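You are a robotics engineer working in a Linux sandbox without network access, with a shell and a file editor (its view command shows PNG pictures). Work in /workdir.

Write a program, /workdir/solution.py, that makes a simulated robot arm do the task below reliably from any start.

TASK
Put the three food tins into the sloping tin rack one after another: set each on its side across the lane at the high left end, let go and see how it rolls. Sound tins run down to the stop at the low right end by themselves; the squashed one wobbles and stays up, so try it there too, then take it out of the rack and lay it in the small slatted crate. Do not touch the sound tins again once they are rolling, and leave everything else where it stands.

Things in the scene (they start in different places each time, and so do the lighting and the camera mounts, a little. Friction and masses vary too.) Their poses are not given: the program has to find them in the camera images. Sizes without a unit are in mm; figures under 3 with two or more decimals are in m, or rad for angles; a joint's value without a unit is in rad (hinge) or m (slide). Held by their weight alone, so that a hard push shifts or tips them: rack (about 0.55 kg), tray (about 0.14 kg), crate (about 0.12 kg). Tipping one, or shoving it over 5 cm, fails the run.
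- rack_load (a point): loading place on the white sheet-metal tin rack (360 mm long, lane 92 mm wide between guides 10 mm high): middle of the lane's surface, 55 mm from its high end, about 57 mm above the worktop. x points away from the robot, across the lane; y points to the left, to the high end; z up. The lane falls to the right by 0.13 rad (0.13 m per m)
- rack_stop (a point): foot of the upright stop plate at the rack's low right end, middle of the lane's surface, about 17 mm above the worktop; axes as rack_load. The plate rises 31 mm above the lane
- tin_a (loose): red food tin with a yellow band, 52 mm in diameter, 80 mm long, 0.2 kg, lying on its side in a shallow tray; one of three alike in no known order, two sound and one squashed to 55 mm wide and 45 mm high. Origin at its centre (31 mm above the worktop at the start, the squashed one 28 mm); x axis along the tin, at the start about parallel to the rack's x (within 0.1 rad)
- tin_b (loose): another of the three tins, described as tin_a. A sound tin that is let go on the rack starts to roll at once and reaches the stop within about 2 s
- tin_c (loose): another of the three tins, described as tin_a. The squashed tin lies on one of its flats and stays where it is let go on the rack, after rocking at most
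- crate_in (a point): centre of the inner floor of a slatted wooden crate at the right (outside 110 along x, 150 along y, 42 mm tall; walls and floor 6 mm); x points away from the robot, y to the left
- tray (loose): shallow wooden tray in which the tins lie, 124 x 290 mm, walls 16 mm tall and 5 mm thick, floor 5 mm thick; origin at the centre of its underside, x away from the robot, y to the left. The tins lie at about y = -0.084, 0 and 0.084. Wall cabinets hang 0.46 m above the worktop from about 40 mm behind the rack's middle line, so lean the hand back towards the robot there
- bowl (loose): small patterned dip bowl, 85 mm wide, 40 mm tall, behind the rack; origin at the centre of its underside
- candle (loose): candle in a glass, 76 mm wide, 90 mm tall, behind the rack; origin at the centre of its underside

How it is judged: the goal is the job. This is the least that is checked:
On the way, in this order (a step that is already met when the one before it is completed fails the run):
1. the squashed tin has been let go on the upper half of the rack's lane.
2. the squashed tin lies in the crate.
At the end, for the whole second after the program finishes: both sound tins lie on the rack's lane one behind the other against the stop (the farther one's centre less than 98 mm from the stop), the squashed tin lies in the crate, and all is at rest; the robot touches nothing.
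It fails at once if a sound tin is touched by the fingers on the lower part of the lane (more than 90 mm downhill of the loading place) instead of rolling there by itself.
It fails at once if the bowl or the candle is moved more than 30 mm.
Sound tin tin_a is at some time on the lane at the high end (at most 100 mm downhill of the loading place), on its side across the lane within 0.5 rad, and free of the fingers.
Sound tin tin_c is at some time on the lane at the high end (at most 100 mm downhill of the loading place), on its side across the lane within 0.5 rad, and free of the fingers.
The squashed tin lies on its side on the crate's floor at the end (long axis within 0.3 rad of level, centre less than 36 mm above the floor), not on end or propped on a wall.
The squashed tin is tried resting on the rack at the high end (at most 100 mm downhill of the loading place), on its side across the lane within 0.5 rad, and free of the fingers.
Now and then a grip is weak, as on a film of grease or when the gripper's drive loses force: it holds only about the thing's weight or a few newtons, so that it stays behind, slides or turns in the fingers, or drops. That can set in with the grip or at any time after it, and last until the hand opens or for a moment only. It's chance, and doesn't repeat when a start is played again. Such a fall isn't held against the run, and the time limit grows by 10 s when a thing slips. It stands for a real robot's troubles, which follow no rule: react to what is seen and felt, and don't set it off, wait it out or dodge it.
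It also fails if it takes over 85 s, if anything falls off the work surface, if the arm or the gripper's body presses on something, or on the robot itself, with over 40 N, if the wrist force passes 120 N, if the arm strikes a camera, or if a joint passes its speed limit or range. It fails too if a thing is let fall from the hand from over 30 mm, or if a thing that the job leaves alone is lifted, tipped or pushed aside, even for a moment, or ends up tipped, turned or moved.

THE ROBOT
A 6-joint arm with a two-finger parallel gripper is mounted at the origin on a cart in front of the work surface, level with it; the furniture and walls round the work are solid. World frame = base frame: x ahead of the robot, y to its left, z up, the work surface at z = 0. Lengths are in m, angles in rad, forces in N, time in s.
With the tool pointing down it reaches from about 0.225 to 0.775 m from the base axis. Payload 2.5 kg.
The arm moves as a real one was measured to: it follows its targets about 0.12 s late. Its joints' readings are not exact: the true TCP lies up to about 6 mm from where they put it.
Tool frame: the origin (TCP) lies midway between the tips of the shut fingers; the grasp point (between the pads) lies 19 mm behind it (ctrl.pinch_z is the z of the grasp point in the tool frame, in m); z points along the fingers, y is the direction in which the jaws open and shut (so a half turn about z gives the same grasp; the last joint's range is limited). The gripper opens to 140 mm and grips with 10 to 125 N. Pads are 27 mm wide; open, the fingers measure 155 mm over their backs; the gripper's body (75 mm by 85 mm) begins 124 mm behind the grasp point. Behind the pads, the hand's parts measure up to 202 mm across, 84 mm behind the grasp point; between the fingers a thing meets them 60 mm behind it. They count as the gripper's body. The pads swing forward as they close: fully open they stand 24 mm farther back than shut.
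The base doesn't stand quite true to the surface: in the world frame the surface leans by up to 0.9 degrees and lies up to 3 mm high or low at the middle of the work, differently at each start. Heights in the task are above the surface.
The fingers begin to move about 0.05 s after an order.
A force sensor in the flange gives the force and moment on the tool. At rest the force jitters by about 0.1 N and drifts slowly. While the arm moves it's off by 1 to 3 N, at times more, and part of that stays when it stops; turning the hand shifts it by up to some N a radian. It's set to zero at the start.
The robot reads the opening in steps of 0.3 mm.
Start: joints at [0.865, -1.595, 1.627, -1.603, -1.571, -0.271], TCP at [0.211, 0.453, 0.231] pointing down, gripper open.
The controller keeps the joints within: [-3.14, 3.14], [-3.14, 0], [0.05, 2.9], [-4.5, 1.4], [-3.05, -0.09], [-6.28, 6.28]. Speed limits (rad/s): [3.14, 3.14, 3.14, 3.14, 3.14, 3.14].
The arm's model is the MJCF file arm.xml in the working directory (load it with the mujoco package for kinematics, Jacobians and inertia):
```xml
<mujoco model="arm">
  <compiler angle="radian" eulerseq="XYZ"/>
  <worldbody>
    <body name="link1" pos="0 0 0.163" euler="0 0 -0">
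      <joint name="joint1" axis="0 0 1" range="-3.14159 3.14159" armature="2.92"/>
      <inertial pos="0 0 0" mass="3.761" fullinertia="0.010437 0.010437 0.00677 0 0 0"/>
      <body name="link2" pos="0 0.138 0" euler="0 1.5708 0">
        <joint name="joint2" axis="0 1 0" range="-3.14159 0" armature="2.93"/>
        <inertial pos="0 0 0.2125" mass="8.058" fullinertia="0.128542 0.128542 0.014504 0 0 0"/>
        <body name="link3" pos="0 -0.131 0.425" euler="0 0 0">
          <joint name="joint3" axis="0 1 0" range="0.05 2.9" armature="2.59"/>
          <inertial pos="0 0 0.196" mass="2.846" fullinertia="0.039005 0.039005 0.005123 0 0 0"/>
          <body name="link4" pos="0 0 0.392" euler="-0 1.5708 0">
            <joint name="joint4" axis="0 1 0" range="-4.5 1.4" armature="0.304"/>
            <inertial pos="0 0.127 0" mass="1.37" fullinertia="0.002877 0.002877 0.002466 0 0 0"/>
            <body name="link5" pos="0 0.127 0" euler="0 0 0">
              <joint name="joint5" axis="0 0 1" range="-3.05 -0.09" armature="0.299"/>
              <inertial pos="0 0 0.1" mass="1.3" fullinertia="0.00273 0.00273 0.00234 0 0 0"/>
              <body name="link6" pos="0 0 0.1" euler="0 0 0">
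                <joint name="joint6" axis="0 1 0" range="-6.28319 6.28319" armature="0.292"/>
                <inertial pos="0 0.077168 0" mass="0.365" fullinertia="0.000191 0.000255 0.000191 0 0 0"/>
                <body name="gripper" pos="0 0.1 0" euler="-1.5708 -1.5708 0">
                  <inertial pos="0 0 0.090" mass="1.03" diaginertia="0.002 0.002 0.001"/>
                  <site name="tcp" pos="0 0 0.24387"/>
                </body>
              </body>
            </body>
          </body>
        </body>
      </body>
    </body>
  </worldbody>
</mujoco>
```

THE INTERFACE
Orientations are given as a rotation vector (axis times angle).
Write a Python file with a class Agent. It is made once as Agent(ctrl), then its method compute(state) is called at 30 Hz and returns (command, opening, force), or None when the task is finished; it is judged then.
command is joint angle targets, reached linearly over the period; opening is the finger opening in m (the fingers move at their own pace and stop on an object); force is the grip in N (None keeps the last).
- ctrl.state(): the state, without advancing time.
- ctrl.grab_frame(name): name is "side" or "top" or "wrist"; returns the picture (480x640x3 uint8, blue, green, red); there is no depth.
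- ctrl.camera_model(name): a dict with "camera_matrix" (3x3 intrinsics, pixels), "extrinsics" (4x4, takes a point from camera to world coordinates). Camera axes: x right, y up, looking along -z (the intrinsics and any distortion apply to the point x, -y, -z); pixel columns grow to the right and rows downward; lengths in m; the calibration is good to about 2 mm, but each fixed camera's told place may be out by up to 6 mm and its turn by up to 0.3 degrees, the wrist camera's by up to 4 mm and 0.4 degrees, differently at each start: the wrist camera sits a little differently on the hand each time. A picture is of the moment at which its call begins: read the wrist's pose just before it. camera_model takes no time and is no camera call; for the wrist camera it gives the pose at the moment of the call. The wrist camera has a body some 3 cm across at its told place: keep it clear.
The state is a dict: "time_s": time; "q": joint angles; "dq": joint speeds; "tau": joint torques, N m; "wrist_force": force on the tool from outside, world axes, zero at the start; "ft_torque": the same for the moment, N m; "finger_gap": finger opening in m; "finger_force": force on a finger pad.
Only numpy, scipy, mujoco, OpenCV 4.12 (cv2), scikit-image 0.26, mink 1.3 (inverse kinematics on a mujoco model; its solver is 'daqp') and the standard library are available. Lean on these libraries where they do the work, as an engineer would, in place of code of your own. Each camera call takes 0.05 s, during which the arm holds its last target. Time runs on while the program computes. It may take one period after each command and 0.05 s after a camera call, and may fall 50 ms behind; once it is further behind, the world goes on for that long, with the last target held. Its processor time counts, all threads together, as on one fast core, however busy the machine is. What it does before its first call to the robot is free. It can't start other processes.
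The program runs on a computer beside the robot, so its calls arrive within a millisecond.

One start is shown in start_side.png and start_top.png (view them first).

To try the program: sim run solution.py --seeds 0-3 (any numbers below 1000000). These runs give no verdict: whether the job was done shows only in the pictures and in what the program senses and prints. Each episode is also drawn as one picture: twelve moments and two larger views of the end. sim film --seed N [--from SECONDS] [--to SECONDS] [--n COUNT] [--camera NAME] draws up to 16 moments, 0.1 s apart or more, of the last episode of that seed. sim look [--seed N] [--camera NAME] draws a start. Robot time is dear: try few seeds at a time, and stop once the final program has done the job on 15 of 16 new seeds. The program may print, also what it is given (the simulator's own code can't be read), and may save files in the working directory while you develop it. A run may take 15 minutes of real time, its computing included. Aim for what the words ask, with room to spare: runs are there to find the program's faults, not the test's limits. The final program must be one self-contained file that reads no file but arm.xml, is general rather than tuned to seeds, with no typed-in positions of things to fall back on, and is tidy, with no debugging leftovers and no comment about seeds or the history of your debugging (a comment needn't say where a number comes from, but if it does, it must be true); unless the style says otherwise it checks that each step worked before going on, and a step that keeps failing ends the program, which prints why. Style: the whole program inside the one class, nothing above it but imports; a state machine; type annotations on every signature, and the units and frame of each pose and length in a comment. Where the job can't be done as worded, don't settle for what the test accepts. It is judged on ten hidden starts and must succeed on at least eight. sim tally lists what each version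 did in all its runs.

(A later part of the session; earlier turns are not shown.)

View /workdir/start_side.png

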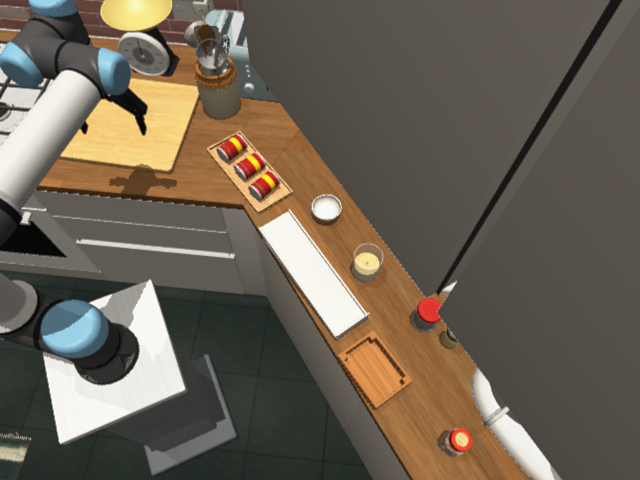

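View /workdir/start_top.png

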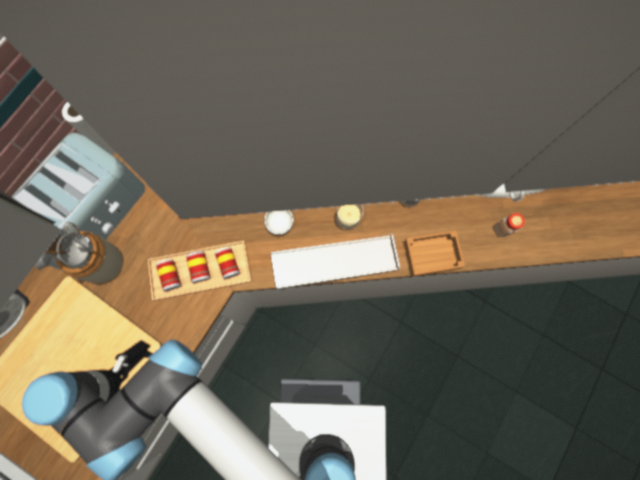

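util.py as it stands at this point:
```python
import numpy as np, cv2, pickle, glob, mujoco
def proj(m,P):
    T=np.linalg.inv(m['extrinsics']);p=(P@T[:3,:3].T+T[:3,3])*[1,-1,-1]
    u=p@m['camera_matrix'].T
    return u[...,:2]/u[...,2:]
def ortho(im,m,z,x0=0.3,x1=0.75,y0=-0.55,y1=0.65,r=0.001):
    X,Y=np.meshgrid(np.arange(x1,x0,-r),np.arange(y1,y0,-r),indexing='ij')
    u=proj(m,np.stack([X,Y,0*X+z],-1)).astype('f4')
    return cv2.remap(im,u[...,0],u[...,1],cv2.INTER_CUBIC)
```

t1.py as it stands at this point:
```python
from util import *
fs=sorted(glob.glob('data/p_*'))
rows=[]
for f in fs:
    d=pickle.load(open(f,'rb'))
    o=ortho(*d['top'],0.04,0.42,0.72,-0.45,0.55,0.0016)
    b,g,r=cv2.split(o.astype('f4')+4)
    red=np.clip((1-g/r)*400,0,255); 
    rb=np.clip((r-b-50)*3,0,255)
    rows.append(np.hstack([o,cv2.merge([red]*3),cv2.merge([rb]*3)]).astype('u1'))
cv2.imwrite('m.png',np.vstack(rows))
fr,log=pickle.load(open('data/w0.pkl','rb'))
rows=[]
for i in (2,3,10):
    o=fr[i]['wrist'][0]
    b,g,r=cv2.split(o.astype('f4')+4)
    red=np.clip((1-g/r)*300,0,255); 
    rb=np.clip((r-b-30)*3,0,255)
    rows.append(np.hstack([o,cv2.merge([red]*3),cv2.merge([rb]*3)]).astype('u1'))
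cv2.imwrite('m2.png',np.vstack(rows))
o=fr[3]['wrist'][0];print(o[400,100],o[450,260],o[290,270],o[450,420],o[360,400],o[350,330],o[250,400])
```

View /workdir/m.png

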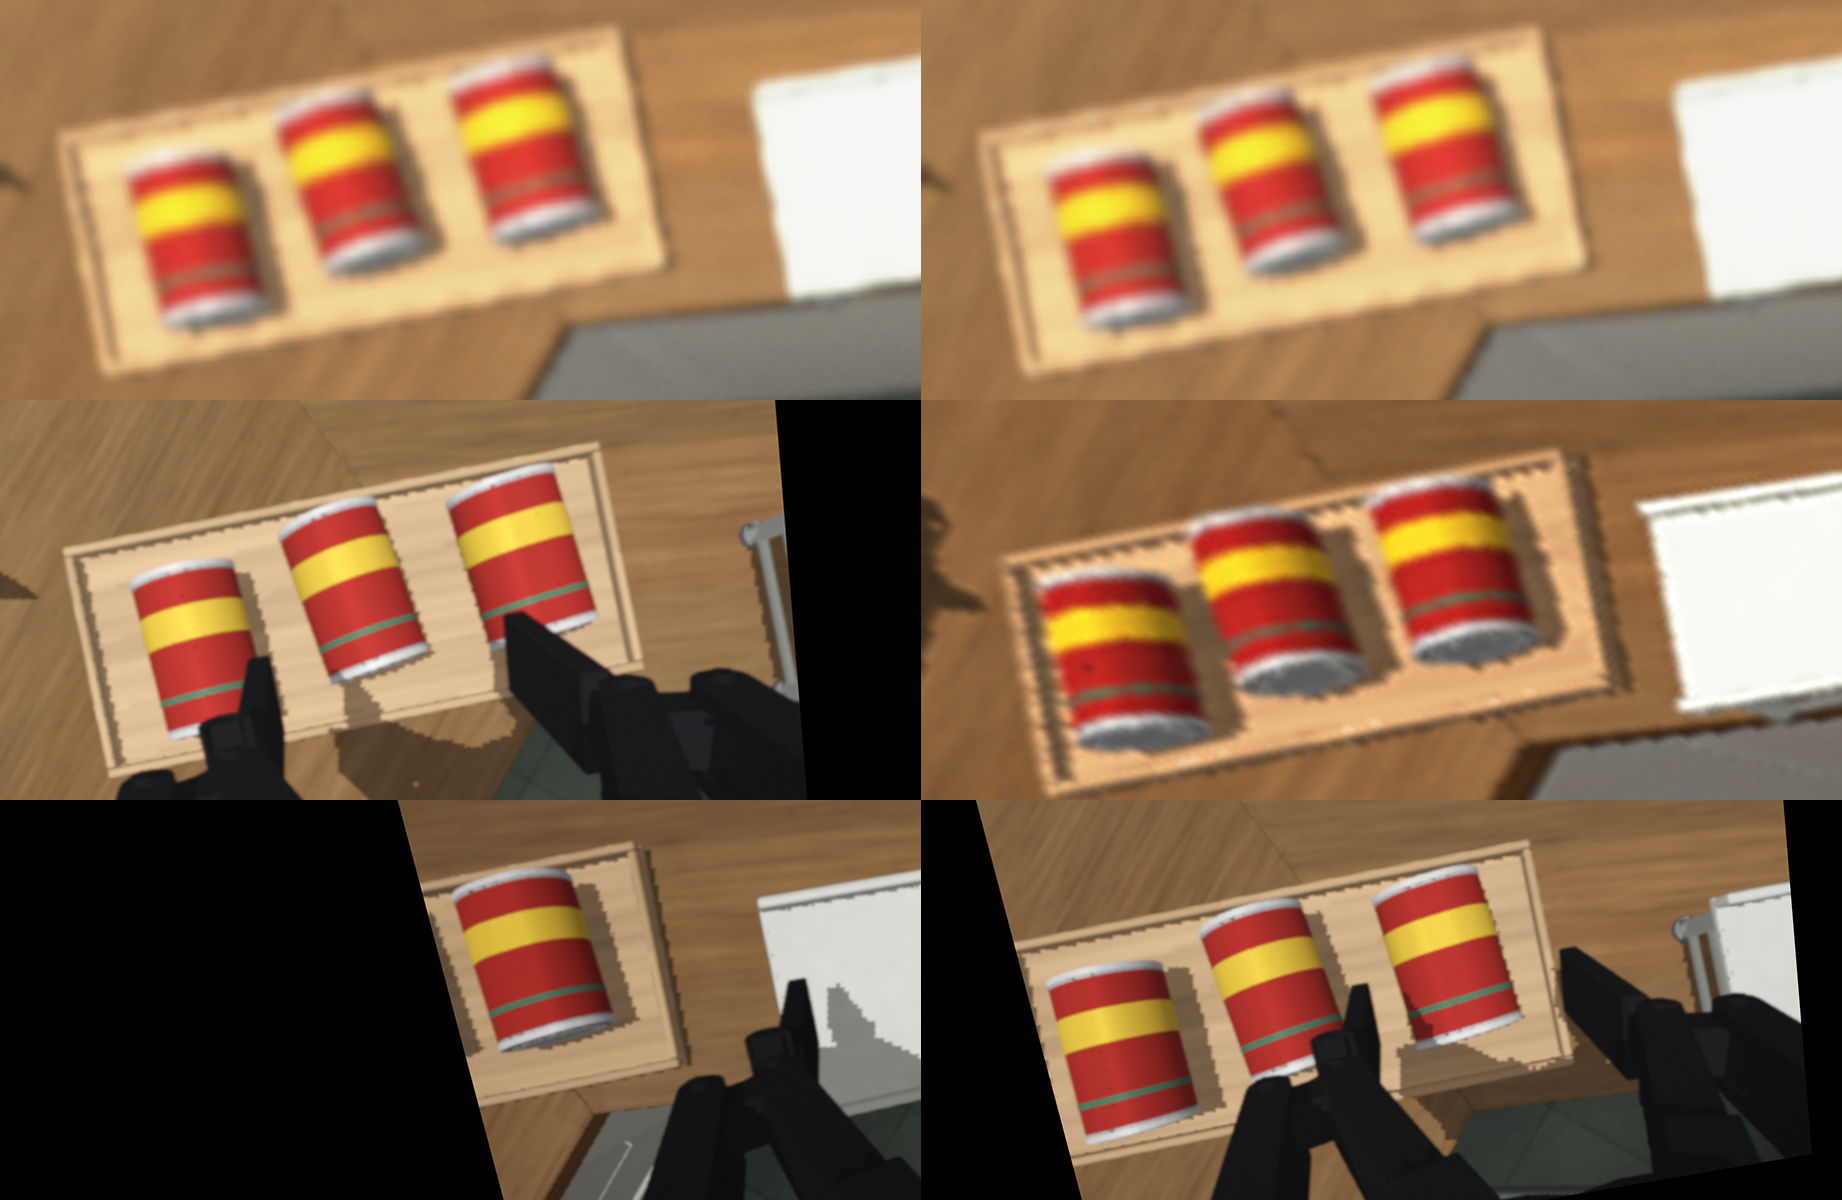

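```bash
cd /workdir; cat > solution.py <<'E'
from collections import Counter
from collections.abc import Callable, Generator
from typing import Any

import cv2
import mink
import mujoco
import numpy as np
from scipy.ndimage import map_coordinates
from scipy.optimize import least_squares
from scipy.spatial.transform import Rotation, Slerp


class Agent:
    """Tries three tins on a sloping rack and lays the one that stays up in the crate.

    A state machine: each state is a generator that yields once per control period and
    returns the name of the next state.

        find_fixtures -> measure_rack -> measure_crate -> survey
        survey -> inspect -> grasp -> lift -> carry -> set_down -> release -> survey ... -> done
        tin slides in the fingers -> put_back -> survey;  tin is lost -> recover -> survey

    Lengths are in m, angles in rad, forces in N, times in s. Poses are 4x4 matrices in the
    world (base) frame unless a comment names another. The frames of the things:
        lane:  origin at the loading place, x across, y up the slope, z normal to the surface
        crate: origin at the centre of the inner floor, x away from the robot, z up
        tin:   origin at its centre, x along it towards the yellow band, z up
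    The "grip frame" has its origin between the pads and the axes of a tin held as intended.
    """

    Step = Generator[None, None, str]  # a state; returns the next state's name
    Motion = Generator[None, None, bool]  # returns whether it ran to its end
    View = tuple[np.ndarray, dict[str, np.ndarray]]  # BGR picture and its camera model
    Edges = tuple[np.ndarray, np.ndarray]  # points (m) and outward directions, thing's frame

    PERIOD = 1 / 30  # s
    MAX_TRIES = 4  # failures of one kind that end the program

    # The things
    SLOPE = 0.13  # rad, fall of the lane
    LOAD_HEIGHT = 0.057  # m, loading place above the worktop
    LANE_TOP, LANE_STOP = 0.055, -0.305  # m, lane frame y of the two ends
    RACK_HALF_WIDTH, GUIDE_HEIGHT = 0.050, 0.010  # m, lane frame, guides' outer top edges
    CRATE_HALF = (0.055, 0.075)  # m, crate frame x and y, outside
    CRATE_WALL, CRATE_RIM = 0.006, 0.036  # m, wall and floor thickness; rim above the floor
    TRAY_FLOOR = 0.005  # m above the worktop
    ROUND, SQUASHED = (0.026, 0.026), (0.0275, 0.0225)  # m, half width and half height
    RED_RINGS = ((-0.0358, -0.0237), (-0.0213, 0.0034), (0.0207, 0.0358))  # m, tin frame x

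    # The handling
    LEAN = 0.35  # rad, hand leant back about the jaws' axis to clear the cabinets
    GRIP_FORCE = 40.0  # N
    OPEN_NARROW, OPEN_WIDE = 0.072, 0.135  # m, finger opening next to other tins; in the clear
    HELD_GAP = (0.040, 0.064)  # m, finger gaps that a tin can account for
    CARRY_HEIGHT = 0.118  # m, world z of a carried tin's centre, clear of guides and other tins
    UPPER_LANE = -0.075  # m, lane frame y below which a sound tin is out of bounds
    BUMP_FORCE, TOUCH_FORCE = 10.0, 2.5  # N, change in wrist force that stops a move; a creep

    def __init__(self, ctrl: Any) -> None:
        cv2.setNumThreads(1)
        self.ctrl = ctrl
        self.arm = mink.Configuration(mujoco.MjModel.from_xml_path("arm.xml"))
        self.ik_task = mink.FrameTask("tcp", "site", position_cost=1.0, orientation_cost=1.0)
        self.tcp_in_grip = (self._pose(pitch=-self.LEAN) @ self._pose(roll=np.pi)
                            @ self._pose(z=-ctrl.pinch_z))  # pose, grip frame
        self.state = ctrl.state()
        self.command = np.array(self.state["q"])  # rad, joint targets
        self.opening = self.OPEN_WIDE  # m

        self.lane = np.eye(4)  # pose
        self.crate = np.eye(4)  # pose
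        self.top_shift = np.zeros(3)  # m, world: brings the top camera in line with the wrist's
        self.tin = np.eye(4)  # pose of the tin in work, where it last lay
        self.shape = self.ROUND  # its cross-section
        self.room = 1.0  # m, from its centre to the nearest other tin's
        self.held = np.eye(4)  # its pose in the grip frame
        self.grip_gap = 0.0  # m, finger gap when it was gripped
        self.outcome = "none"  # how it left the hand: "tried", "put_back", "lost" or "none"
        self.rolled = 0  # sound tins that have run down the lane
        self.stayed_up = False  # the squashed tin has been tried on the lane
        self.crated = False  # ... and has been seen lying in the crate
        self.failures: Counter[str] = Counter()

        self.states: dict[str, Callable[[], Agent.Step]] = {
            "find_fixtures": self._find_fixtures, "measure_rack": self._measure_rack,
            "measure_crate": self._measure_crate, "survey": self._survey,
            "inspect": self._inspect, "grasp": self._grasp, "lift": self._lift,
            "carry": self._carry, "set_down": self._set_down, "release": self._release,
            "put_back": self._put_back, "recover": self._recover}
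        self.step = self._find_fixtures()

    def compute(self, state: dict[str, Any]) -> tuple[np.ndarray, float, float] | None:
        self.state = state
        while True:
            try:
                next(self.step)
                return self.command, self.opening, self.GRIP_FORCE
            except StopIteration as end:
                if end.value in ("done", "failed"):
                    return None
                self.step = self.states[end.value]()

    # ---------------------------------------------------------------- states

    def _find_fixtures(self) -> Step:
        """Find the rack and the crate roughly, in the top camera."""
        yield from self._wait(0.1)
        view = self._look("top")
        lane = self._search_rack(view)
        crate = None if lane is None else self._search_crate(view, lane)
        if crate is None:
            return self._retry("the top camera does not show rack and crate", "find_fixtures")
        self.lane, self.crate = lane, crate
        return "measure_rack"

    def _measure_rack(self) -> Step:
        """Measure the lane in the wrist camera, from above its high end."""
        yield from self._move(self._viewpoint(self.lane @ self._pose(y=-0.04), 0.12), 0.4)
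        yield from self._settle()
        lane = self._fit_rack(self._look("wrist"), 0.01)
        if lane is None:
            return self._retry("the wrist camera does not show the rack", "measure_rack")
        self.top_shift = lane[:3, 3] - self.lane[:3, 3]
        self.crate[:3, 3] += self.top_shift
        self.lane = lane
        return "measure_crate"

    def _measure_crate(self) -> Step:
        """Measure the crate in the wrist camera."""
        yield from self._move(self._viewpoint(self.crate, 0.14), 0.4)
        yield from self._settle()
        crate = self._fit_crate(self._look("wrist"))
        if crate is None:
            return self._retry("the wrist camera does not show the crate", "measure_crate")
        self.crate = crate
        return "survey"

    def _survey(self) -> Step:
        """Stand back, see where the tins have come to rest, and choose what to do next."""
        yield from self._move(self._level(self.lane) @ self._pose(x=-0.13, z=0.12), 0.4)
        tins = yield from self._watch_tins()
        if tins is None:
            return self._retry("the top camera does not show three tins at rest", "survey")
        tins.sort(key=self._lane_y)
        lying: dict[str, list[np.ndarray]] = {"lower": [], "upper": [], "crate": [], "loose": []}
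        for tin in tins:
            lying[self._place_of(tin)].append(tin)

        if self.outcome == "tried":
            self._report("the tin stayed up" if lying["upper"] else "the tin rolled")
        if self.outcome == "tried" and lying["upper"] and self.shape == self.SQUASHED:
            self.stayed_up = True
        elif self.outcome == "tried" and lying["upper"]:
            if self._retry("a round tin does not roll", "inspect") == "failed":
                return "failed"
        elif self.outcome == "tried" or (self.outcome == "lost" and self.shape == self.ROUND):
            self.rolled = len(lying["lower"])
        self.outcome = "none"

        strays = lying["lower"][self.rolled:]  # the squashed tin, if it fell on the lower lane
        waiting = strays + lying["upper"] + ([] if self.crated else lying["crate"]) + lying["loose"]
        if not waiting:
            return self._conclude(lying["lower"], lying["crate"])
        self.tin = waiting[0]
        self.room = min(np.linalg.norm(tin[:2, 3] - self.tin[:2, 3])
                        for tin in tins if tin is not self.tin)
        if strays and self.room < 0.072:
            return self._fail("the squashed tin fell too close to a sound one to be gripped")
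        return "inspect"

    def _inspect(self) -> Step:
        """Measure the chosen tin in the wrist camera; the crated tin is checked here too."""
        self.opening = self.OPEN_WIDE
        yield from self._move(self._viewpoint(self.tin, 0.11), 0.4)
        yield from self._settle()
        found = self._fit_lying_tin(self._look("wrist"))
        if found is None:
            return self._retry("the wrist camera does not show the tin on its side", "survey")
        self.tin, self.shape = found
        if self.stayed_up and self.shape == self.SQUASHED and self._lies_in_crate(self.tin):
            self._report("the squashed tin lies in the crate")
            self.crated = True
            return "survey"
        return "grasp"

    def _grasp(self) -> Step:
        """Come down over the tin and grip it across its middle."""
        self.opening = float(np.clip(self.room - 0.008, 0.062, self.OPEN_NARROW))
        grip = self._facing(self.tin) @ self._pose(z=0.002)
        yield from self._move(self._raised(grip, 0.05), 0.25)
        yield from self._settle()
        if not (yield from self._move(grip, 0.08, self._felt(self.BUMP_FORCE))):
            yield from self._move(self._raised(self._grip_pose(), 0.003), 0.05)
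            if self._grip_pose()[2, 3] > grip[2, 3] + 0.012:
                yield from self._move(self._raised(grip, 0.08), 0.2)
                return self._retry("the fingers do not get down beside the tin", "survey")
        yield from self._settle()
        self.held = np.linalg.inv(self._grip_pose()) @ self.tin
        self.opening = 0.0
        yield from self._wait(0.45)
        self.grip_gap = self.state["finger_gap"]
        if self._empty() or not self._measure_held():
            return self._retry("the fingers do not close on the tin", "recover")
        return "lift"

    def _lift(self) -> Step:
        """Lift the tin a little, then to carrying height, checking the hold each time."""
        start = self._grip_pose()
        high = self._level(self.lane)
        high[:3, 3] = (*start[:2, 3], max(self.CARRY_HEIGHT, start[2, 3] + 0.025))
        for goal in (self._raised(start, 0.018), high):
            yield from self._move(goal, 0.11, self._weak)
            yield from self._settle()
            before = self.held
            if self._empty() or not self._measure_held():
                return self._retry("the tin is lost on lifting", "recover")
            if self._weak() or self._slid(before):
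                return self._retry("the tin slides in the fingers", "put_back")
        return "carry"

    def _carry(self) -> Step:
        """Carry the tin to above its destination and measure both again there."""
        hover = self._level(self._destination())
        hover[2, 3] = self.CARRY_HEIGHT
        yield from self._move(hover, 0.22, self._empty)
        yield from self._settle()
        if self._empty() or not self._measure_held():
            return self._retry("the tin is lost on the way", "recover")
        if self._bound_for_crate():
            return "set_down"
        tilted = abs(self._facing_in_hand()[2, 0]) > 0.2
        if tilted or abs(self.state["finger_gap"] - self.grip_gap) > 0.002:
            return self._retry("the tin has turned in the fingers", "put_back")
        lane = self._fit_rack(self._look("wrist"), 0.0003)
        if lane is None:
            return self._retry("the rack is not seen past the held tin", "carry")
        self.lane = lane
        return "set_down"

    def _set_down(self) -> Step:
        """Lower the tin until the lane or the crate's floor is felt to bear it."""
        goal = self._destination() @ self._pose(z=self.shape[1])
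        landed = yield from self._lower_onto(goal)
        if self._empty():
            return self._retry("the tin is lost on setting it down", "recover")
        if not landed:
            yield from self._move(self._raised(self._grip_pose(), 0.02), 0.1)
            return self._retry("the tin meets an edge on the way down", "carry")
        self.tin = self._grip_pose() @ self.held
        return "release"

    def _release(self) -> Step:
        """Let go. On the lane the fingers spread and rise ahead of the tin as it starts to roll."""
        if self._bound_for_crate():
            yield from self._let_go()
            return "inspect"
        self.opening = self.OPEN_WIDE
        yield from self._move(self._raised(self._grip_pose(), 0.07), 0.2)
        self.outcome = "tried"
        if self.state["finger_gap"] < self.OPEN_NARROW:
            return self._retry("the fingers do not open", "release")
        return "survey"

    def _put_back(self) -> Step:
        """Lay a badly held tin back where it came from, to grip it afresh."""
        above = self._grip_pose()
        above[:2, 3] = self.tin[:2, 3]
        yield from self._move(above, 0.2, self._empty)
        if self._empty():
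            return "recover"
        yield from self._lower_onto(self._facing(self.tin))
        yield from self._let_go()
        self.outcome = "put_back"
        return "survey"

    def _recover(self) -> Step:
        """Get the hand clear of a tin that is no longer properly in it."""
        yield from self._let_go()
        self.outcome = "lost"
        return "survey"

    # ---------------------------------------------------------------- decisions

    def _report(self, news: str) -> None:
        print(f"{self.state['time_s']:5.1f} s  {news}")

    def _fail(self, why: str) -> str:
        self._report(f"giving up: {why}")
        return "failed"

    def _retry(self, why: str, next_state: str) -> str:
        """Count a failure and go on with next_state, unless it keeps happening."""
        self.failures[why] += 1
        if self.failures[why] >= self.MAX_TRIES:
            return self._fail(f"{why} ({self.MAX_TRIES} times)")
        self._report(why)
        return next_state

    def _conclude(self, on_lane: list[np.ndarray], in_crate: list[np.ndarray]) -> str:
        """Judge the final poses of the tins, those on the lane listed from the stop upwards."""
        if len(on_lane) != 2 or len(in_crate) != 1:
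            return self._fail(f"{len(on_lane)} tins are on the lane, {len(in_crate)} in the crate")
        reach = self._lane_y(on_lane[1]) - self.LANE_STOP  # m, up the lane from the stop
        if reach > 0.098:
            return self._fail("a sound tin stopped short and may not be touched again")
        self._report(f"done: the second sound tin lies {reach * 1000:.0f} mm from the stop")
        return "done"

    def _bound_for_crate(self) -> bool:
        return self.stayed_up and not self.crated and self.shape == self.SQUASHED

    def _destination(self) -> np.ndarray:
        """Pose of the surface on which the tin in work is to be laid."""
        return self.crate if self._bound_for_crate() else self.lane

    def _lane_y(self, tin: np.ndarray) -> float:
        """How far a tin lies uphill of the loading place (m, lane frame)."""
        return float(self._local(self.lane, tin)[1])

    def _place_of(self, tin: np.ndarray) -> str:
        """Where a tin lies: on the "upper" or "lower" lane, in the "crate", or "loose"."""
        x, y, _ = self._local(self.lane, tin)
        if abs(x) < self.RACK_HALF_WIDTH and self.LANE_STOP < y < self.LANE_TOP:
            return "upper" if y > self.UPPER_LANE else "lower"
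        in_crate = np.all(np.abs(self._local(self.crate, tin)[:2]) < self.CRATE_HALF)
        return "crate" if in_crate else "loose"

    def _lies_in_crate(self, tin: np.ndarray) -> bool:
        return bool(self._place_of(tin) == "crate" and abs(tin[2, 0]) < 0.15
                    and self._local(self.crate, tin)[2] < 0.032)

    def _empty(self) -> bool:
        return not self.HELD_GAP[0] < self.state["finger_gap"] < self.HELD_GAP[1]

    def _weak(self) -> bool:
        return self._empty() or self.state["finger_force"] < 0.4 * self.GRIP_FORCE

    def _slid(self, before: np.ndarray) -> bool:
        """Whether the tin has moved in the fingers since it was at `before` (grip frame)."""
        return bool(np.linalg.norm(self.held[:3, 3] - before[:3, 3]) > 0.004
                    or np.linalg.norm(self.held[:3, 0] - before[:3, 0]) > 0.12
                    or abs(self.state["finger_gap"] - self.grip_gap) > 0.002)

    def _felt(self, limit: float) -> Callable[[], bool]:
        """A test for the upward wrist force growing by `limit` (N) over what it is now."""
        start = self.state["wrist_force"][2]

        def exceeded() -> bool:
            return self.state["wrist_force"][2] - start > limit
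        return exceeded

    # ---------------------------------------------------------------- geometry

    @staticmethod
    def _pose(x: float = 0.0, y: float = 0.0, z: float = 0.0,
              yaw: float = 0.0, pitch: float = 0.0, roll: float = 0.0) -> np.ndarray:
        pose = np.eye(4)
        pose[:3, :3] = Rotation.from_euler("ZYX", [yaw, pitch, roll]).as_matrix()
        pose[:3, 3] = x, y, z
        return pose

    @staticmethod
    def _yaw(pose: np.ndarray) -> float:
        return float(np.arctan2(pose[1, 0], pose[0, 0]))

    @staticmethod
    def _local(frame: np.ndarray, pose: np.ndarray) -> np.ndarray:
        """The position (m) of a pose in another frame."""
        return frame[:3, :3].T @ (pose[:3, 3] - frame[:3, 3])

    def _level(self, pose: np.ndarray) -> np.ndarray:
        return self._pose(*pose[:3, 3], yaw=self._yaw(pose))

    def _raised(self, pose: np.ndarray, height: float) -> np.ndarray:
        """The pose `height` (m, world z) higher."""
        return self._pose(z=height) @ pose

    def _facing(self, tin: np.ndarray) -> np.ndarray:
        """A tin's pose, turned end for end if need be so that x points away from the robot."""
        return tin if tin[:3, 0] @ self.lane[:3, 0] > 0 else tin @ self._pose(yaw=np.pi)

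    def _facing_in_hand(self) -> np.ndarray:
        """The held tin's pose in the grip frame, turned end for end to agree with that frame."""
        return self.held if self.held[0, 0] > 0 else self.held @ self._pose(yaw=np.pi)

    def _viewpoint(self, thing: np.ndarray, distance: float) -> np.ndarray:
        """The grip pose, `distance` (m) back along the fingers, for a wrist view of a thing."""
        return (self._pose(*thing[:3, 3], yaw=self._yaw(self.lane))
                @ self._pose(x=-distance * np.sin(self.LEAN), z=distance * np.cos(self.LEAN)))

    def _grip_pose(self, joints: np.ndarray | None = None) -> np.ndarray:
        """Pose of the grip frame at the given joint angles (rad), by default the measured ones."""
        self.arm.update(self.state["q"] if joints is None else joints)
        tcp = self.arm.get_transform_frame_to_world("tcp", "site").as_matrix()
        return tcp @ np.linalg.inv(self.tcp_in_grip)

    # ---------------------------------------------------------------- motion

    def _aim(self, grip: np.ndarray) -> None:
        """Set the joint targets for a grip pose close to the last one."""
        self.arm.update(self.command)
        self.ik_task.set_target(mink.SE3.from_matrix(grip @ self.tcp_in_grip))
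        for _ in range(2):
            velocity = mink.solve_ik(self.arm, [self.ik_task], self.PERIOD, "daqp", damping=1e-6)
            self.arm.integrate_inplace(velocity, self.PERIOD)
        self.command = self.arm.q.copy()

    def _move(self, goal: np.ndarray, speed: float, stop: Callable[[], bool] | None = None,
              eased: bool = True) -> Motion:
        """Move the grip frame straight to `goal` at a mean `speed` (m/s); halt if `stop` holds."""
        start = self._grip_pose(self.command)
        ends = Rotation.from_matrix([start[:3, :3], goal[:3, :3]])
        turn = Slerp([0, 1], ends)
        distance = np.linalg.norm(goal[:3, 3] - start[:3, 3])  # m
        duration = max(distance / speed, (ends[0].inv() * ends[1]).magnitude() / 0.9)  # s
        steps = int(np.ceil((duration + (0.25 if eased else 0.0)) / self.PERIOD))
        for time in np.linspace(0, 1, steps + 1)[1:]:
            if stop is not None and stop():
                self.command = np.array(self.state["q"])
                return False
            share = (1 - np.cos(np.pi * time)) / 2 if eased else time
            pose = start + share * (goal - start)
            pose[:3, :3] = turn(share).as_matrix()
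            self._aim(pose)
            yield
        return True

    def _wait(self, duration: float) -> Generator[None, None, None]:
        for _ in range(round(duration / self.PERIOD)):
            yield

    def _settle(self) -> Generator[None, None, None]:
        """Wait, for 0.4 s at most, until the arm has caught up with its targets."""
        for _ in range(12):
            yield
            if np.abs(self.state["q"] - self.command).max() < 6e-4:
                return

    def _lower_onto(self, goal: np.ndarray) -> Motion:
        """Lower the held tin to the pose `goal`, the last part by feel. False if it is blocked."""
        held = self._facing_in_hand()
        tilt = float(np.arcsin(held[2, 0]))  # rad, nose up in the hand
        grip = goal @ np.linalg.inv(held)
        if abs(tilt) > 0.2:  # levelling it fully would swing the hand towards the cabinets
            spare = tilt - np.clip(tilt, -0.2, 0.2)  # rad
            grip = goal @ self._pose(z=0.04 * abs(spare), pitch=-spare) @ np.linalg.inv(held)
        margin = 0.007  # m, world z, allowed for the error in the measured heights
        height = self._grip_pose(self.command)[2, 3] - grip[2, 3]  # m
        bumped = self._felt(self.BUMP_FORCE)
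        for rise in (max(height, margin), margin):
            if not (yield from self._move(self._raised(grip, rise), 0.11, bumped)):
                return False
        yield from self._settle()
        if bumped():
            return False
        yield from self._move(self._raised(grip, -1.5 * margin), 0.012,
                              self._felt(self.TOUCH_FORCE), eased=False)
        yield from self._wait(0.2)
        return True

    def _let_go(self) -> Generator[None, None, None]:
        """Open just enough to free a tin, and draw the fingers up clear of it."""
        self.opening = self.OPEN_NARROW
        yield from self._wait(0.3)
        grip = self._grip_pose()
        yield from self._move(self._raised(grip, max(0.02, self.CARRY_HEIGHT - grip[2, 3])), 0.2)

    # ---------------------------------------------------------------- vision: pictures

    def _look(self, camera: str) -> View:
        model = {key: np.array(value) for key, value in self.ctrl.camera_model(camera).items()}
        if camera == "top":
            model["extrinsics"][:3, 3] += self.top_shift
        return self.ctrl.grab_frame(camera), model

    @staticmethod
    def _project(model: dict[str, np.ndarray], points: np.ndarray) -> np.ndarray:
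        """Pixels (column, row) of points (m, world)."""
        camera = model["extrinsics"]
        rays = ((points - camera[:3, 3]) @ camera[:3, :3] * (1, -1, -1)) @ model["camera_matrix"].T
        return rays[..., :2] / rays[..., 2:]

    @staticmethod
    def _shade(picture: np.ndarray, kind: str) -> np.ndarray:
        """A map, about 0 to 1, that is high on the tins' red, the rack's white or the crate's wood."""
        blue, green, red = cv2.split(picture.astype(np.float32) + 4)
        if kind == "red":
            return np.clip(1 - green / red, 0.3, 1)
        return blue / 255 if kind == "white" else np.clip(red - blue, 0, None) / 160

    # ---------------------------------------------------------------- vision: rough search

    def _search(self, view: View, kind: str, height: float, boxes: list[tuple[float, ...]],
                yaws: np.ndarray) -> tuple[np.ndarray, np.ndarray, np.ndarray]:
        """Match a pattern against a plan view, at `height` (m, world z), of the arm's reach ahead.

        The pattern is painted from boxes (x0, x1, y0, y1 in m in the thing's frame, value).
        Returns the grid (m, world) and, for each of its points, the best score and its yaw.
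        """
        cell = 0.003  # m
        grid = np.stack(np.meshgrid(np.arange(0.2, 0.85, cell), np.arange(-0.8, 0.8, cell),
                                    [height], indexing="ij"), axis=-1)[:, :, 0]
        pixels = self._project(view[1], grid).astype(np.float32)
        plan = cv2.remap(self._shade(view[0], kind), pixels, None, cv2.INTER_LINEAR,
                         borderMode=cv2.BORDER_REPLICATE)
        half = int(np.hypot(boxes[0][1], boxes[0][3]) / cell) + 2
        across, along = np.mgrid[-half:half + 1, -half:half + 1] * cell
        scores = []
        for yaw in yaws:
            x = np.cos(yaw) * across + np.sin(yaw) * along
            y = np.cos(yaw) * along - np.sin(yaw) * across
            pattern, support = np.zeros_like(x), np.zeros_like(x)
            for x0, x1, y0, y1, value in boxes:
                inside = np.minimum(np.minimum(x - x0, x1 - x), np.minimum(y - y0, y1 - y))
                cover = np.clip(inside / cell + 0.5, 0, 1)
                pattern += cover * (value - pattern)
                support = np.maximum(support, cover)
            pattern -= support * pattern.sum() / support.sum()
            scores.append(cv2.filter2D(plan, -1, pattern / (pattern ** 2).sum()))
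        return grid, np.max(scores, axis=0), yaws[np.argmax(scores, axis=0)]

    def _search_rack(self, view: View) -> np.ndarray | None:
        """The lane's pose, from the best white strip of the rack's size."""
        width, length = self.RACK_HALF_WIDTH, (self.LANE_TOP - self.LANE_STOP) / 2  # m, halves
        middle = (self.LANE_TOP + self.LANE_STOP) / 2  # m, lane frame y
        boxes = [(-width - 0.02, width + 0.02, -length - 0.02, length + 0.02, 0),
                 (-width, width, -length, length, 1)]
        height = self.LOAD_HEIGHT + middle * self.SLOPE + self.GUIDE_HEIGHT
        grid, score, yaw = self._search(view, "white", height, boxes, np.arange(-0.6, 0.6, 0.03))
        best = np.unravel_index(score.argmax(), score.shape)
        if score[best] < 0.25:
            return None
        return (self._pose(*grid[best], yaw=yaw[best], roll=self.SLOPE)
                @ self._pose(y=-middle, z=-self.GUIDE_HEIGHT))

    def _search_crate(self, view: View, lane: np.ndarray) -> np.ndarray | None:
        """The crate's pose, from the best light wooden patch of its size right of the rack."""
        x, y = self.CRATE_HALF
        boxes = [(-x - 0.009, x + 0.009, -y - 0.009, y + 0.009, 0), (-x, x, -y, y, 1)]
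        picture, model = view
        blue, _, red = cv2.split(picture.astype(np.float32))
        grid, score, yaw = self._search(view, "wood", self.CRATE_WALL + self.CRATE_RIM, boxes,
                                        self._yaw(lane) + np.arange(-0.4, 0.4, 0.04))
        across, along, _ = np.moveaxis((grid - lane[:3, 3]) @ self._level(lane)[:3, :3], -1, 0)
        score[(along > self.LANE_STOP - y + 0.015) | (np.abs(across) > 0.2)] = 0
        best = np.unravel_index(score.argmax(), score.shape)
        if score[best] < 0.05:
            return None
        return self._pose(*grid[best], yaw=yaw[best]) @ self._pose(z=-self.CRATE_RIM)

    def _search_tins(self, view: View) -> list[np.ndarray]:
        """Poses of up to three tins lying on their sides, from the rings of their labels."""
        radius = self.ROUND[0]
        boxes = [(-0.044, 0.044, -radius - 0.005, radius + 0.005, 0)]
        boxes += [(x0, x1, -radius, radius, 1) for x0, x1 in self.RED_RINGS]
        yaws = self._yaw(self.lane) + np.linspace(-np.pi, np.pi, 32, endpoint=False)
        grid, score, yaw = self._search(view, "red", 0.06, boxes, yaws)
        eye = view[1]["extrinsics"][:3, 3]  # m, world
        tins = []
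        while len(tins) < 3 and score.max() > 0.17:
            best = np.unravel_index(score.argmax(), score.shape)
            score[np.linalg.norm(grid - grid[best], axis=-1) < 0.048] = 0
            tin = self._pose(*grid[best], yaw=yaw[best])
            height = self.TRAY_FLOOR + radius  # m, world z of its centre
            if self._place_of(tin) in ("upper", "lower"):
                height = self.lane[2, 3] + self._lane_y(tin) * self.SLOPE + radius
            face = height + 0.7 * radius  # m, world z of the side turned to the camera
            tin[:3, 3] = eye + (grid[best] - eye) * (face - eye[2]) / (grid[best][2] - eye[2])
            tin[2, 3] = height
            tins.append(tin)
        return tins

    def _watch_tins(self) -> Generator[None, None, list[np.ndarray] | None]:
        """Poses of the three tins, once two looks agree; None if they never do."""
        before: list[np.ndarray] = []
        for _ in range(8):
            yield from self._wait(0.2)
            tins = self._search_tins(self._look("top"))
            if len(tins) == len(before) == 3 and all(
                    min(np.linalg.norm(tin[:3, 3] - old[:3, 3]) for old in before) < 0.005
                    for tin in tins):
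                return tins
            before = tins
        return None

    # ---------------------------------------------------------------- vision: exact fit

    def _fit(self, view: View, kind: str, contrast: float, edges: Callable[[np.ndarray], Edges],
             guess: np.ndarray, spread: tuple[float, ...], reach: int) -> tuple[np.ndarray, float]:
        """Fit a thing's edges, where the `kind` map falls outwards by `contrast`, to a picture.

        `edges` gives those visible from an eye position (m, thing's frame). `spread` is how far
        `guess` may be out in x, y, z (m), yaw, pitch and roll (rad), in the thing's frame, and
        `reach` how far in the picture (pixels). Returns the pose and the share of edges matched.
        """
        picture, model = view
        shade = self._shade(picture, kind)
        fingers = cv2.dilate(np.uint8(cv2.blur(picture, (3, 3)).max(axis=2) < 32), np.ones((7, 7)))

        def sample(image: np.ndarray, pixels: np.ndarray, outside: float = 0.0) -> np.ndarray:
            return map_coordinates(image, np.moveaxis(pixels, -1, 0)[::-1], order=1, cval=outside)

        def fall(pixels: np.ndarray, normals: np.ndarray) -> np.ndarray:
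            return sample(shade, pixels - 1.5 * normals) - sample(shade, pixels + 1.5 * normals)

        def draw(offset: np.ndarray, points: np.ndarray) -> np.ndarray:
            pose = guess @ self._pose(*(offset * spread))
            return self._project(model, points @ pose[:3, :3].T + pose[:3, 3])

        def misfit(offset: np.ndarray, points: np.ndarray, found: np.ndarray,
                   normals: np.ndarray) -> np.ndarray:
            return np.r_[((draw(offset, points) - found) * normals).sum(axis=1), offset]

        offset, matched = np.zeros(6), 0.0
        for span in (8, 6, 4, 2.5):  # pixels searched to each side of an edge
            eye = self._local(guess @ self._pose(*(offset * spread)), model["extrinsics"])
            points, outward = edges(eye)
            pixels = draw(offset, points)
            normals = draw(offset, points + 1e-4 * outward) - pixels
            normals /= np.linalg.norm(normals, axis=1, keepdims=True)
            if reach:  # first slide the whole outline to where it fits best
                shifts = np.mgrid[-reach:reach + 1:3, -reach:reach + 1:3].reshape(2, -1).T
                score = np.clip(fall(pixels + shifts[:, None], normals), 0, 2 * contrast)
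                pixels, reach = pixels + shifts[score.sum(axis=1).argmax()], 0
            steps = np.arange(-span, span + 0.1, 0.25)
            lines = pixels[:, None] + steps[:, None] * normals[:, None]
            strength = fall(lines, normals[:, None]) * (1 - 0.2 * np.abs(steps) / span)
            found = lines[np.arange(len(points)), strength.argmax(axis=1)]
            in_sight = sample(np.float32(fingers), pixels, outside=1.0) == 0
            good = in_sight & (strength.max(axis=1) > contrast)
            if good.sum() < 25:
                return guess, 0.0
            result = least_squares(misfit, offset, loss="soft_l1", f_scale=0.7, max_nfev=12,
                                   ftol=1e-3, args=(points[good], found[good], normals[good]))
            offset = result.x
            matched = np.exp(-(result.fun[:-6] / 1.2) ** 2).sum() / in_sight.sum()
        return guess @ self._pose(*(offset * spread)), float(matched)

    @staticmethod
    def _segments(*segments: tuple[tuple[float, ...], ...]) -> Edges:
        """Edge points every 4 mm along segments given as (start, end, outward direction)."""
        points, outward = [], []
        for start, end, direction in segments:
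            count = int(np.linalg.norm(np.subtract(end, start)) / 0.004) + 1
            points.append(np.linspace(start, end, count))
            outward.append(np.tile(direction, (count, 1)))
        return np.vstack(points), np.vstack(outward)

    def _fit_rack(self, view: View, height_spread: float) -> np.ndarray | None:
        """The lane's pose, from its guides and high end; its height may be out by so much (m)."""
        x, top, z = self.RACK_HALF_WIDTH, self.LANE_TOP, self.GUIDE_HEIGHT

        def edges(eye: np.ndarray) -> Agent.Edges:
            return self._segments(((x, top - 0.004, z), (x, -0.17, z), (1, 0, 0)),
                                  ((-x, top - 0.004, z), (-x, -0.17, z), (-1, 0, 0)),
                                  ((-0.04, top, 0), (0.04, top, 0), (0, 1, 0)))
        spread = (0.01, 0.01, height_spread, 0.05, 0.0002, 0.0002)
        lane, matched = self._fit(view, "white", 0.08, edges, self.lane, spread, 30)
        return lane if matched > 0.5 else None

    def _fit_crate(self, view: View) -> np.ndarray | None:
        """The crate's pose, from the outer and inner edges of its rim."""
        def edges(eye: np.ndarray) -> Agent.Edges:
            sides, z = [], self.CRATE_RIM
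            for inset, post, out in ((0.0, 0.003, 1), (self.CRATE_WALL, 0.016, -1)):
                x, y = np.subtract(self.CRATE_HALF, inset)
                for s in (-1, 1):
                    sides.append(((s * x, post - y, z), (s * x, y - post, z), (s * out, 0, 0)))
                    sides.append(((post - x, s * y, z), (x - post, s * y, z), (0, s * out, 0)))
            return self._segments(*sides)
        spread = (0.01, 0.01, 0.005, 0.1, 0.0005, 0.0005)
        crate, matched = self._fit(view, "wood", 0.06, edges, self.crate, spread, 24)
        return crate if matched > 0.4 else None

    def _fit_tin(self, view: View, guess: np.ndarray, shape: tuple[float, float],
                 reach: int) -> tuple[np.ndarray, float]:
        """A tin's pose and the share matched, from the outlines of its label's red rings."""
        angle = np.linspace(-np.pi, np.pi, 72, endpoint=False)
        normal = np.c_[np.zeros_like(angle), np.sin(angle), np.cos(angle)]
        section = shape[1] * normal + np.sign(normal.round(6)) * (0, shape[0] - shape[1], 0)  # m, tin frame

        def edges(eye: np.ndarray) -> Agent.Edges:
            sight = (eye - section) * (0, 1, 1)
            facing = (sight * normal).sum(axis=1) / np.linalg.norm(sight, axis=1)
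            arc = section[facing > 0.35]
            flanks = np.flatnonzero((facing > 0) != np.roll(facing > 0, 1))
            points, outward = [], []
            for x0, x1 in self.RED_RINGS:
                for x, sign in ((x0, -1), (x1, 1)):
                    points.append(arc + (x, 0, 0))
                    outward.append(np.tile((sign, 0, 0), (len(arc), 1)))
                for x in np.arange(x0 + 0.002, x1 - 0.001, 0.002):
                    points.append(section[flanks] + (x, 0, 0))
                    outward.append(normal[flanks])
            return np.vstack(points), np.vstack(outward)
        return self._fit(view, "red", 0.12, edges, guess, (0.01, 0.01, 0.01, 0.2, 0.1, 1e-4), reach)

    def _fit_lying_tin(self, view: View) -> tuple[np.ndarray, tuple[float, float]] | None:
        """Pose and cross-section of the chosen tin where it lies."""
        guess = self._level(self.tin)
        if self._place_of(guess) in ("upper", "lower"):
            turn = self._yaw(guess) - self._yaw(self.lane)
            guess[:3, :3] = (self.lane @ self._pose(yaw=turn))[:3, :3]
        fits = [(*self._fit_tin(view, guess, shape, 30), shape)
                for shape in (self.ROUND, self.SQUASHED)]
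        tin, matched, shape = fits[int(fits[1][1] > fits[0][1])]
        return (tin, shape) if matched > 0.6 else None

    def _measure_held(self) -> bool:
        """Update the tin's pose in the grip frame from the wrist camera; False if it is not seen."""
        grip = self._grip_pose(self.ctrl.state()["q"])
        view = self._look("wrist")
        for drop, pitch in ((0, 0), (0.012, 0), (0, 0.3), (0, -0.3), (0.006, 0.6), (0.006, -0.6)):
            guess = self._raised(grip @ self.held @ self._pose(pitch=pitch), -drop)
            tin, matched = self._fit_tin(view, guess, self.shape, 24)
            if matched > 0.65:
                self.held = np.linalg.inv(grip) @ tin
                return True
        return False
E
cat > t3.py <<'E'
from util import *
import time
from solution import Agent
np.set_printoptions(precision=4,suppress=True,linewidth=200)
class C:
    pinch_z=-0.0188
    def state(s): return {'q':np.array([0.865, -1.595, 1.627, -1.603, -1.571, -0.271])}
class D(Agent):
    def _search(s,*a):
        t=time.time(); r=super()._search(*a); print('   ',a[1],'max %.3f'%r[1].max(),'t %.2f'%(time.time()-t)); s.r=(r[0],r[1].copy()); return r
    def _fit(s,*a):
        t=time.time(); r=super()._fit(*a); print('   fit',a[1],sh(r[0]),'m %.2f'%r[1],'t %.2f'%(time.time()-t)); return r
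def sh(T): return '[%.1f %.1f %.1f | %.3f %.3f]'%(*(T[:3,3]*1e3),np.arctan2(T[1,0],T[0,0]),T[2,0])
if __name__=='__main__':
  a=D(C()); rows=[]
  for f in sorted(glob.glob('data/p_*'))[::-1]:
    d=pickle.load(open(f,'rb'));v=d['top']
    a.lane=a._search_rack(v);a.crate=a._search_crate(v,a.lane);sc=a.r[1];t=a._search_tins(v)
    g,s=a.r
    for x in t: s[np.linalg.norm(g[...,:2]-x[:2,3],axis=-1)<.048]=0
    print(sh(a.lane),sh(a.crate),[sh(x) for x in t],'next',s.max())
    o=ortho(*v,0.04,0.42,0.72,-0.45,0.55,0.001)
    for T,hx,hy in [(a.lane,.05,.055),(a.crate,.055,.075)]+[(x,.04,.026) for x in t]:
        P=np.array([[hx,hy,0,1],[hx,-hy,0,1],[-hx,-hy,0,1],[-hx,hy,0,1]])@T.T
        cv2.polylines(o,[np.c_[.55-P[:,1],.72-P[:,0]].__mul__(1000).astype('i4')],True,(255,0,0))
    rows.append(o)
  cv2.imwrite('m.png',np.hstack([np.vstack(rows[:4]),np.vstack(rows[4:8])]))
  fr,log=pickle.load(open('data/w0.pkl','rb'))
  for i in (1,3): a._fit_rack(fr[i]['wrist'],.01)
  a._fit_crate(fr[2]['wrist'])
  for i in (0,4,7,8):
    print(fr[i]['l'])
    for x in t: a.tin=x; a._fit_lying_tin(fr[i]['wrist'])
E
python t3.py
```

View /workdir/m.png

```text
    white max 0.558 t 0.30
    wood max 0.384 t 0.13
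    red max 0.320 t 0.18
[528.6 151.2 57.0 | 0.180 0.000] [569.0 -290.0 6.0 | 0.220 0.000] ['[532.0 378.9 31.0 | 0.376 0.000]', '[504.7 451.5 31.0 | 0.180 0.000]', '[538.0 294.1 31.0 | 0.376 0.000]'] next 0.09529043
    white max 0.497 t 0.31
    wood max 0.323 t 0.13
    red max 0.253 t 0.19
[524.9 120.5 57.0 | 0.210 -0.000] [572.0 -308.0 6.0 | 0.170 0.000] ['[504.6 445.5 31.0 | 0.406 0.000]', '[516.7 363.8 31.0 | 0.406 0.000]', '[534.9 288.2 31.0 | 0.406 0.000]'] next 0.08624645
    white max 0.560 t 0.29
    wood max 0.345 t 0.13
    red max 0.278 t 0.18
[525.6 145.2 57.0 | 0.180 0.000] [560.0 -314.0 6.0 | 0.140 0.000] ['[529.0 303.3 31.0 | 0.180 0.000]', '[513.9 381.9 31.0 | 0.180 0.000]', '[498.8 463.6 31.0 | 0.376 0.000]'] next 0.09060808
    white max 0.555 t 0.30
    wood max 0.392 t 0.13
    red max 0.307 t 0.19
[522.6 133.2 57.0 | 0.180 0.000] [563.0 -314.0 6.0 | 0.140 0.000] ['[504.6 460.5 31.0 | 0.376 0.000]', '[537.8 297.1 31.0 | 0.180 0.000]', '[525.7 381.8 31.0 | 0.376 0.000]'] next 0.091723055
    white max 0.575 t 0.29
    wood max 0.328 t 0.13
    red max 0.277 t 0.20
[515.2 155.7 57.0 | 0.240 0.000] [563.0 -305.0 6.0 | 0.160 0.000] ['[501.5 451.4 31.0 | 0.240 0.000]', '[531.8 294.1 31.0 | 0.436 0.000]', '[513.6 369.7 31.0 | 0.240 0.000]'] next 0.09808743
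    white max 0.536 t 0.28
    wood max 0.283 t 0.14
    red max 0.286 t 0.17
[518.9 111.5 57.0 | 0.210 -0.000] [566.0 -317.0 6.0 | 0.170 0.000] ['[492.7 442.4 31.0 | 0.210 0.000]', '[516.9 360.7 31.0 | 0.210 0.000]', '[538.1 282.1 31.0 | 0.406 0.000]'] next 0.09416582
    white max 0.570 t 0.24
    wood max 0.325 t 0.12
    red max 0.291 t 0.18
[528.6 121.2 57.0 | 0.180 0.000] [569.0 -266.0 6.0 | 0.140 0.000] ['[501.8 460.6 31.0 | 0.180 0.000]', '[538.1 300.3 31.0 | 0.376 0.000]', '[529.0 385.0 31.0 | 0.376 0.000]'] next 0.09898223
    white max 0.540 t 0.27
    wood max 0.349 t 0.13
    red max 0.279 t 0.18
[535.3 118.8 57.0 | 0.150 0.000] [569.0 -263.0 6.0 | 0.150 0.000] ['[547.0 300.1 31.0 | 0.346 0.000]', '[504.7 460.5 31.0 | 0.150 0.000]', '[531.9 384.8 31.0 | 0.346 0.000]'] next 0.09451444
   fit white [522.5 111.0 72.7 | 0.200 0.007] m 0.99 t 0.04
   fit white [523.2 120.2 66.8 | 0.160 0.001] m 0.25 t 0.03
   fit wood [580.6 -281.6 10.1 | 0.255 -0.000] m 0.57 t 0.04
tray
   fit red [541.9 296.0 32.6 | 0.284 -0.017] m 0.56 t 0.04
   fit red [543.5 295.0 28.0 | 0.299 0.001] m 0.76 t 0.04
   fit red [495.8 461.4 33.0 | 0.248 0.007] m 0.75 t 0.04
   fit red [496.5 461.5 29.4 | 0.248 0.016] m 0.64 t 0.04
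   fit red [525.7 383.2 31.8 | 0.343 0.005] m 0.77 t 0.04
   fit red [526.9 383.3 27.2 | 0.347 0.027] m 0.59 t 0.04
tin
   fit red [541.8 296.5 32.4 | 0.298 -0.005] m 0.52 t 0.04
   fit red [541.9 296.5 31.4 | 0.299 -0.009] m 0.78 t 0.04
   fit red [494.5 462.3 35.7 | 0.250 0.001] m 0.79 t 0.04
   fit red [494.6 463.7 33.4 | 0.240 0.005] m 0.69 t 0.04
   fit red [524.4 384.5 34.6 | 0.343 0.004] m 0.76 t 0.04
   fit red [525.0 384.8 32.0 | 0.336 0.012] m 0.58 t 0.04
op0.075
   fit red [541.9 296.3 32.4 | 0.298 -0.002] m 0.51 t 0.04
   fit red [541.8 296.4 32.0 | 0.297 -0.013] m 0.77 t 0.04
   fit red [494.6 461.9 35.9 | 0.249 -0.004] m 0.77 t 0.04
   fit red [494.4 462.5 37.0 | 0.248 -0.009] m 0.77 t 0.04
   fit red [524.3 384.2 35.7 | 0.345 -0.003] m 0.79 t 0.03
   fit red [525.3 385.6 30.6 | 0.337 0.028] m 0.61 t 0.03
pre
   fit red [541.2 298.0 31.1 | 0.296 -0.012] m 0.62 t 0.03
   fit red [541.9 296.2 33.6 | 0.298 -0.009] m 0.74 t 0.03
   fit red [494.6 461.3 37.6 | 0.253 -0.007] m 0.82 t 0.04
   fit red [494.1 462.6 36.7 | 0.259 -0.014] m 0.81 t 0.04
   fit red [524.1 383.5 37.7 | 0.348 -0.011] m 0.84 t 0.04
   fit red [524.5 383.2 36.6 | 0.344 -0.009] m 0.71 t 0.04
```

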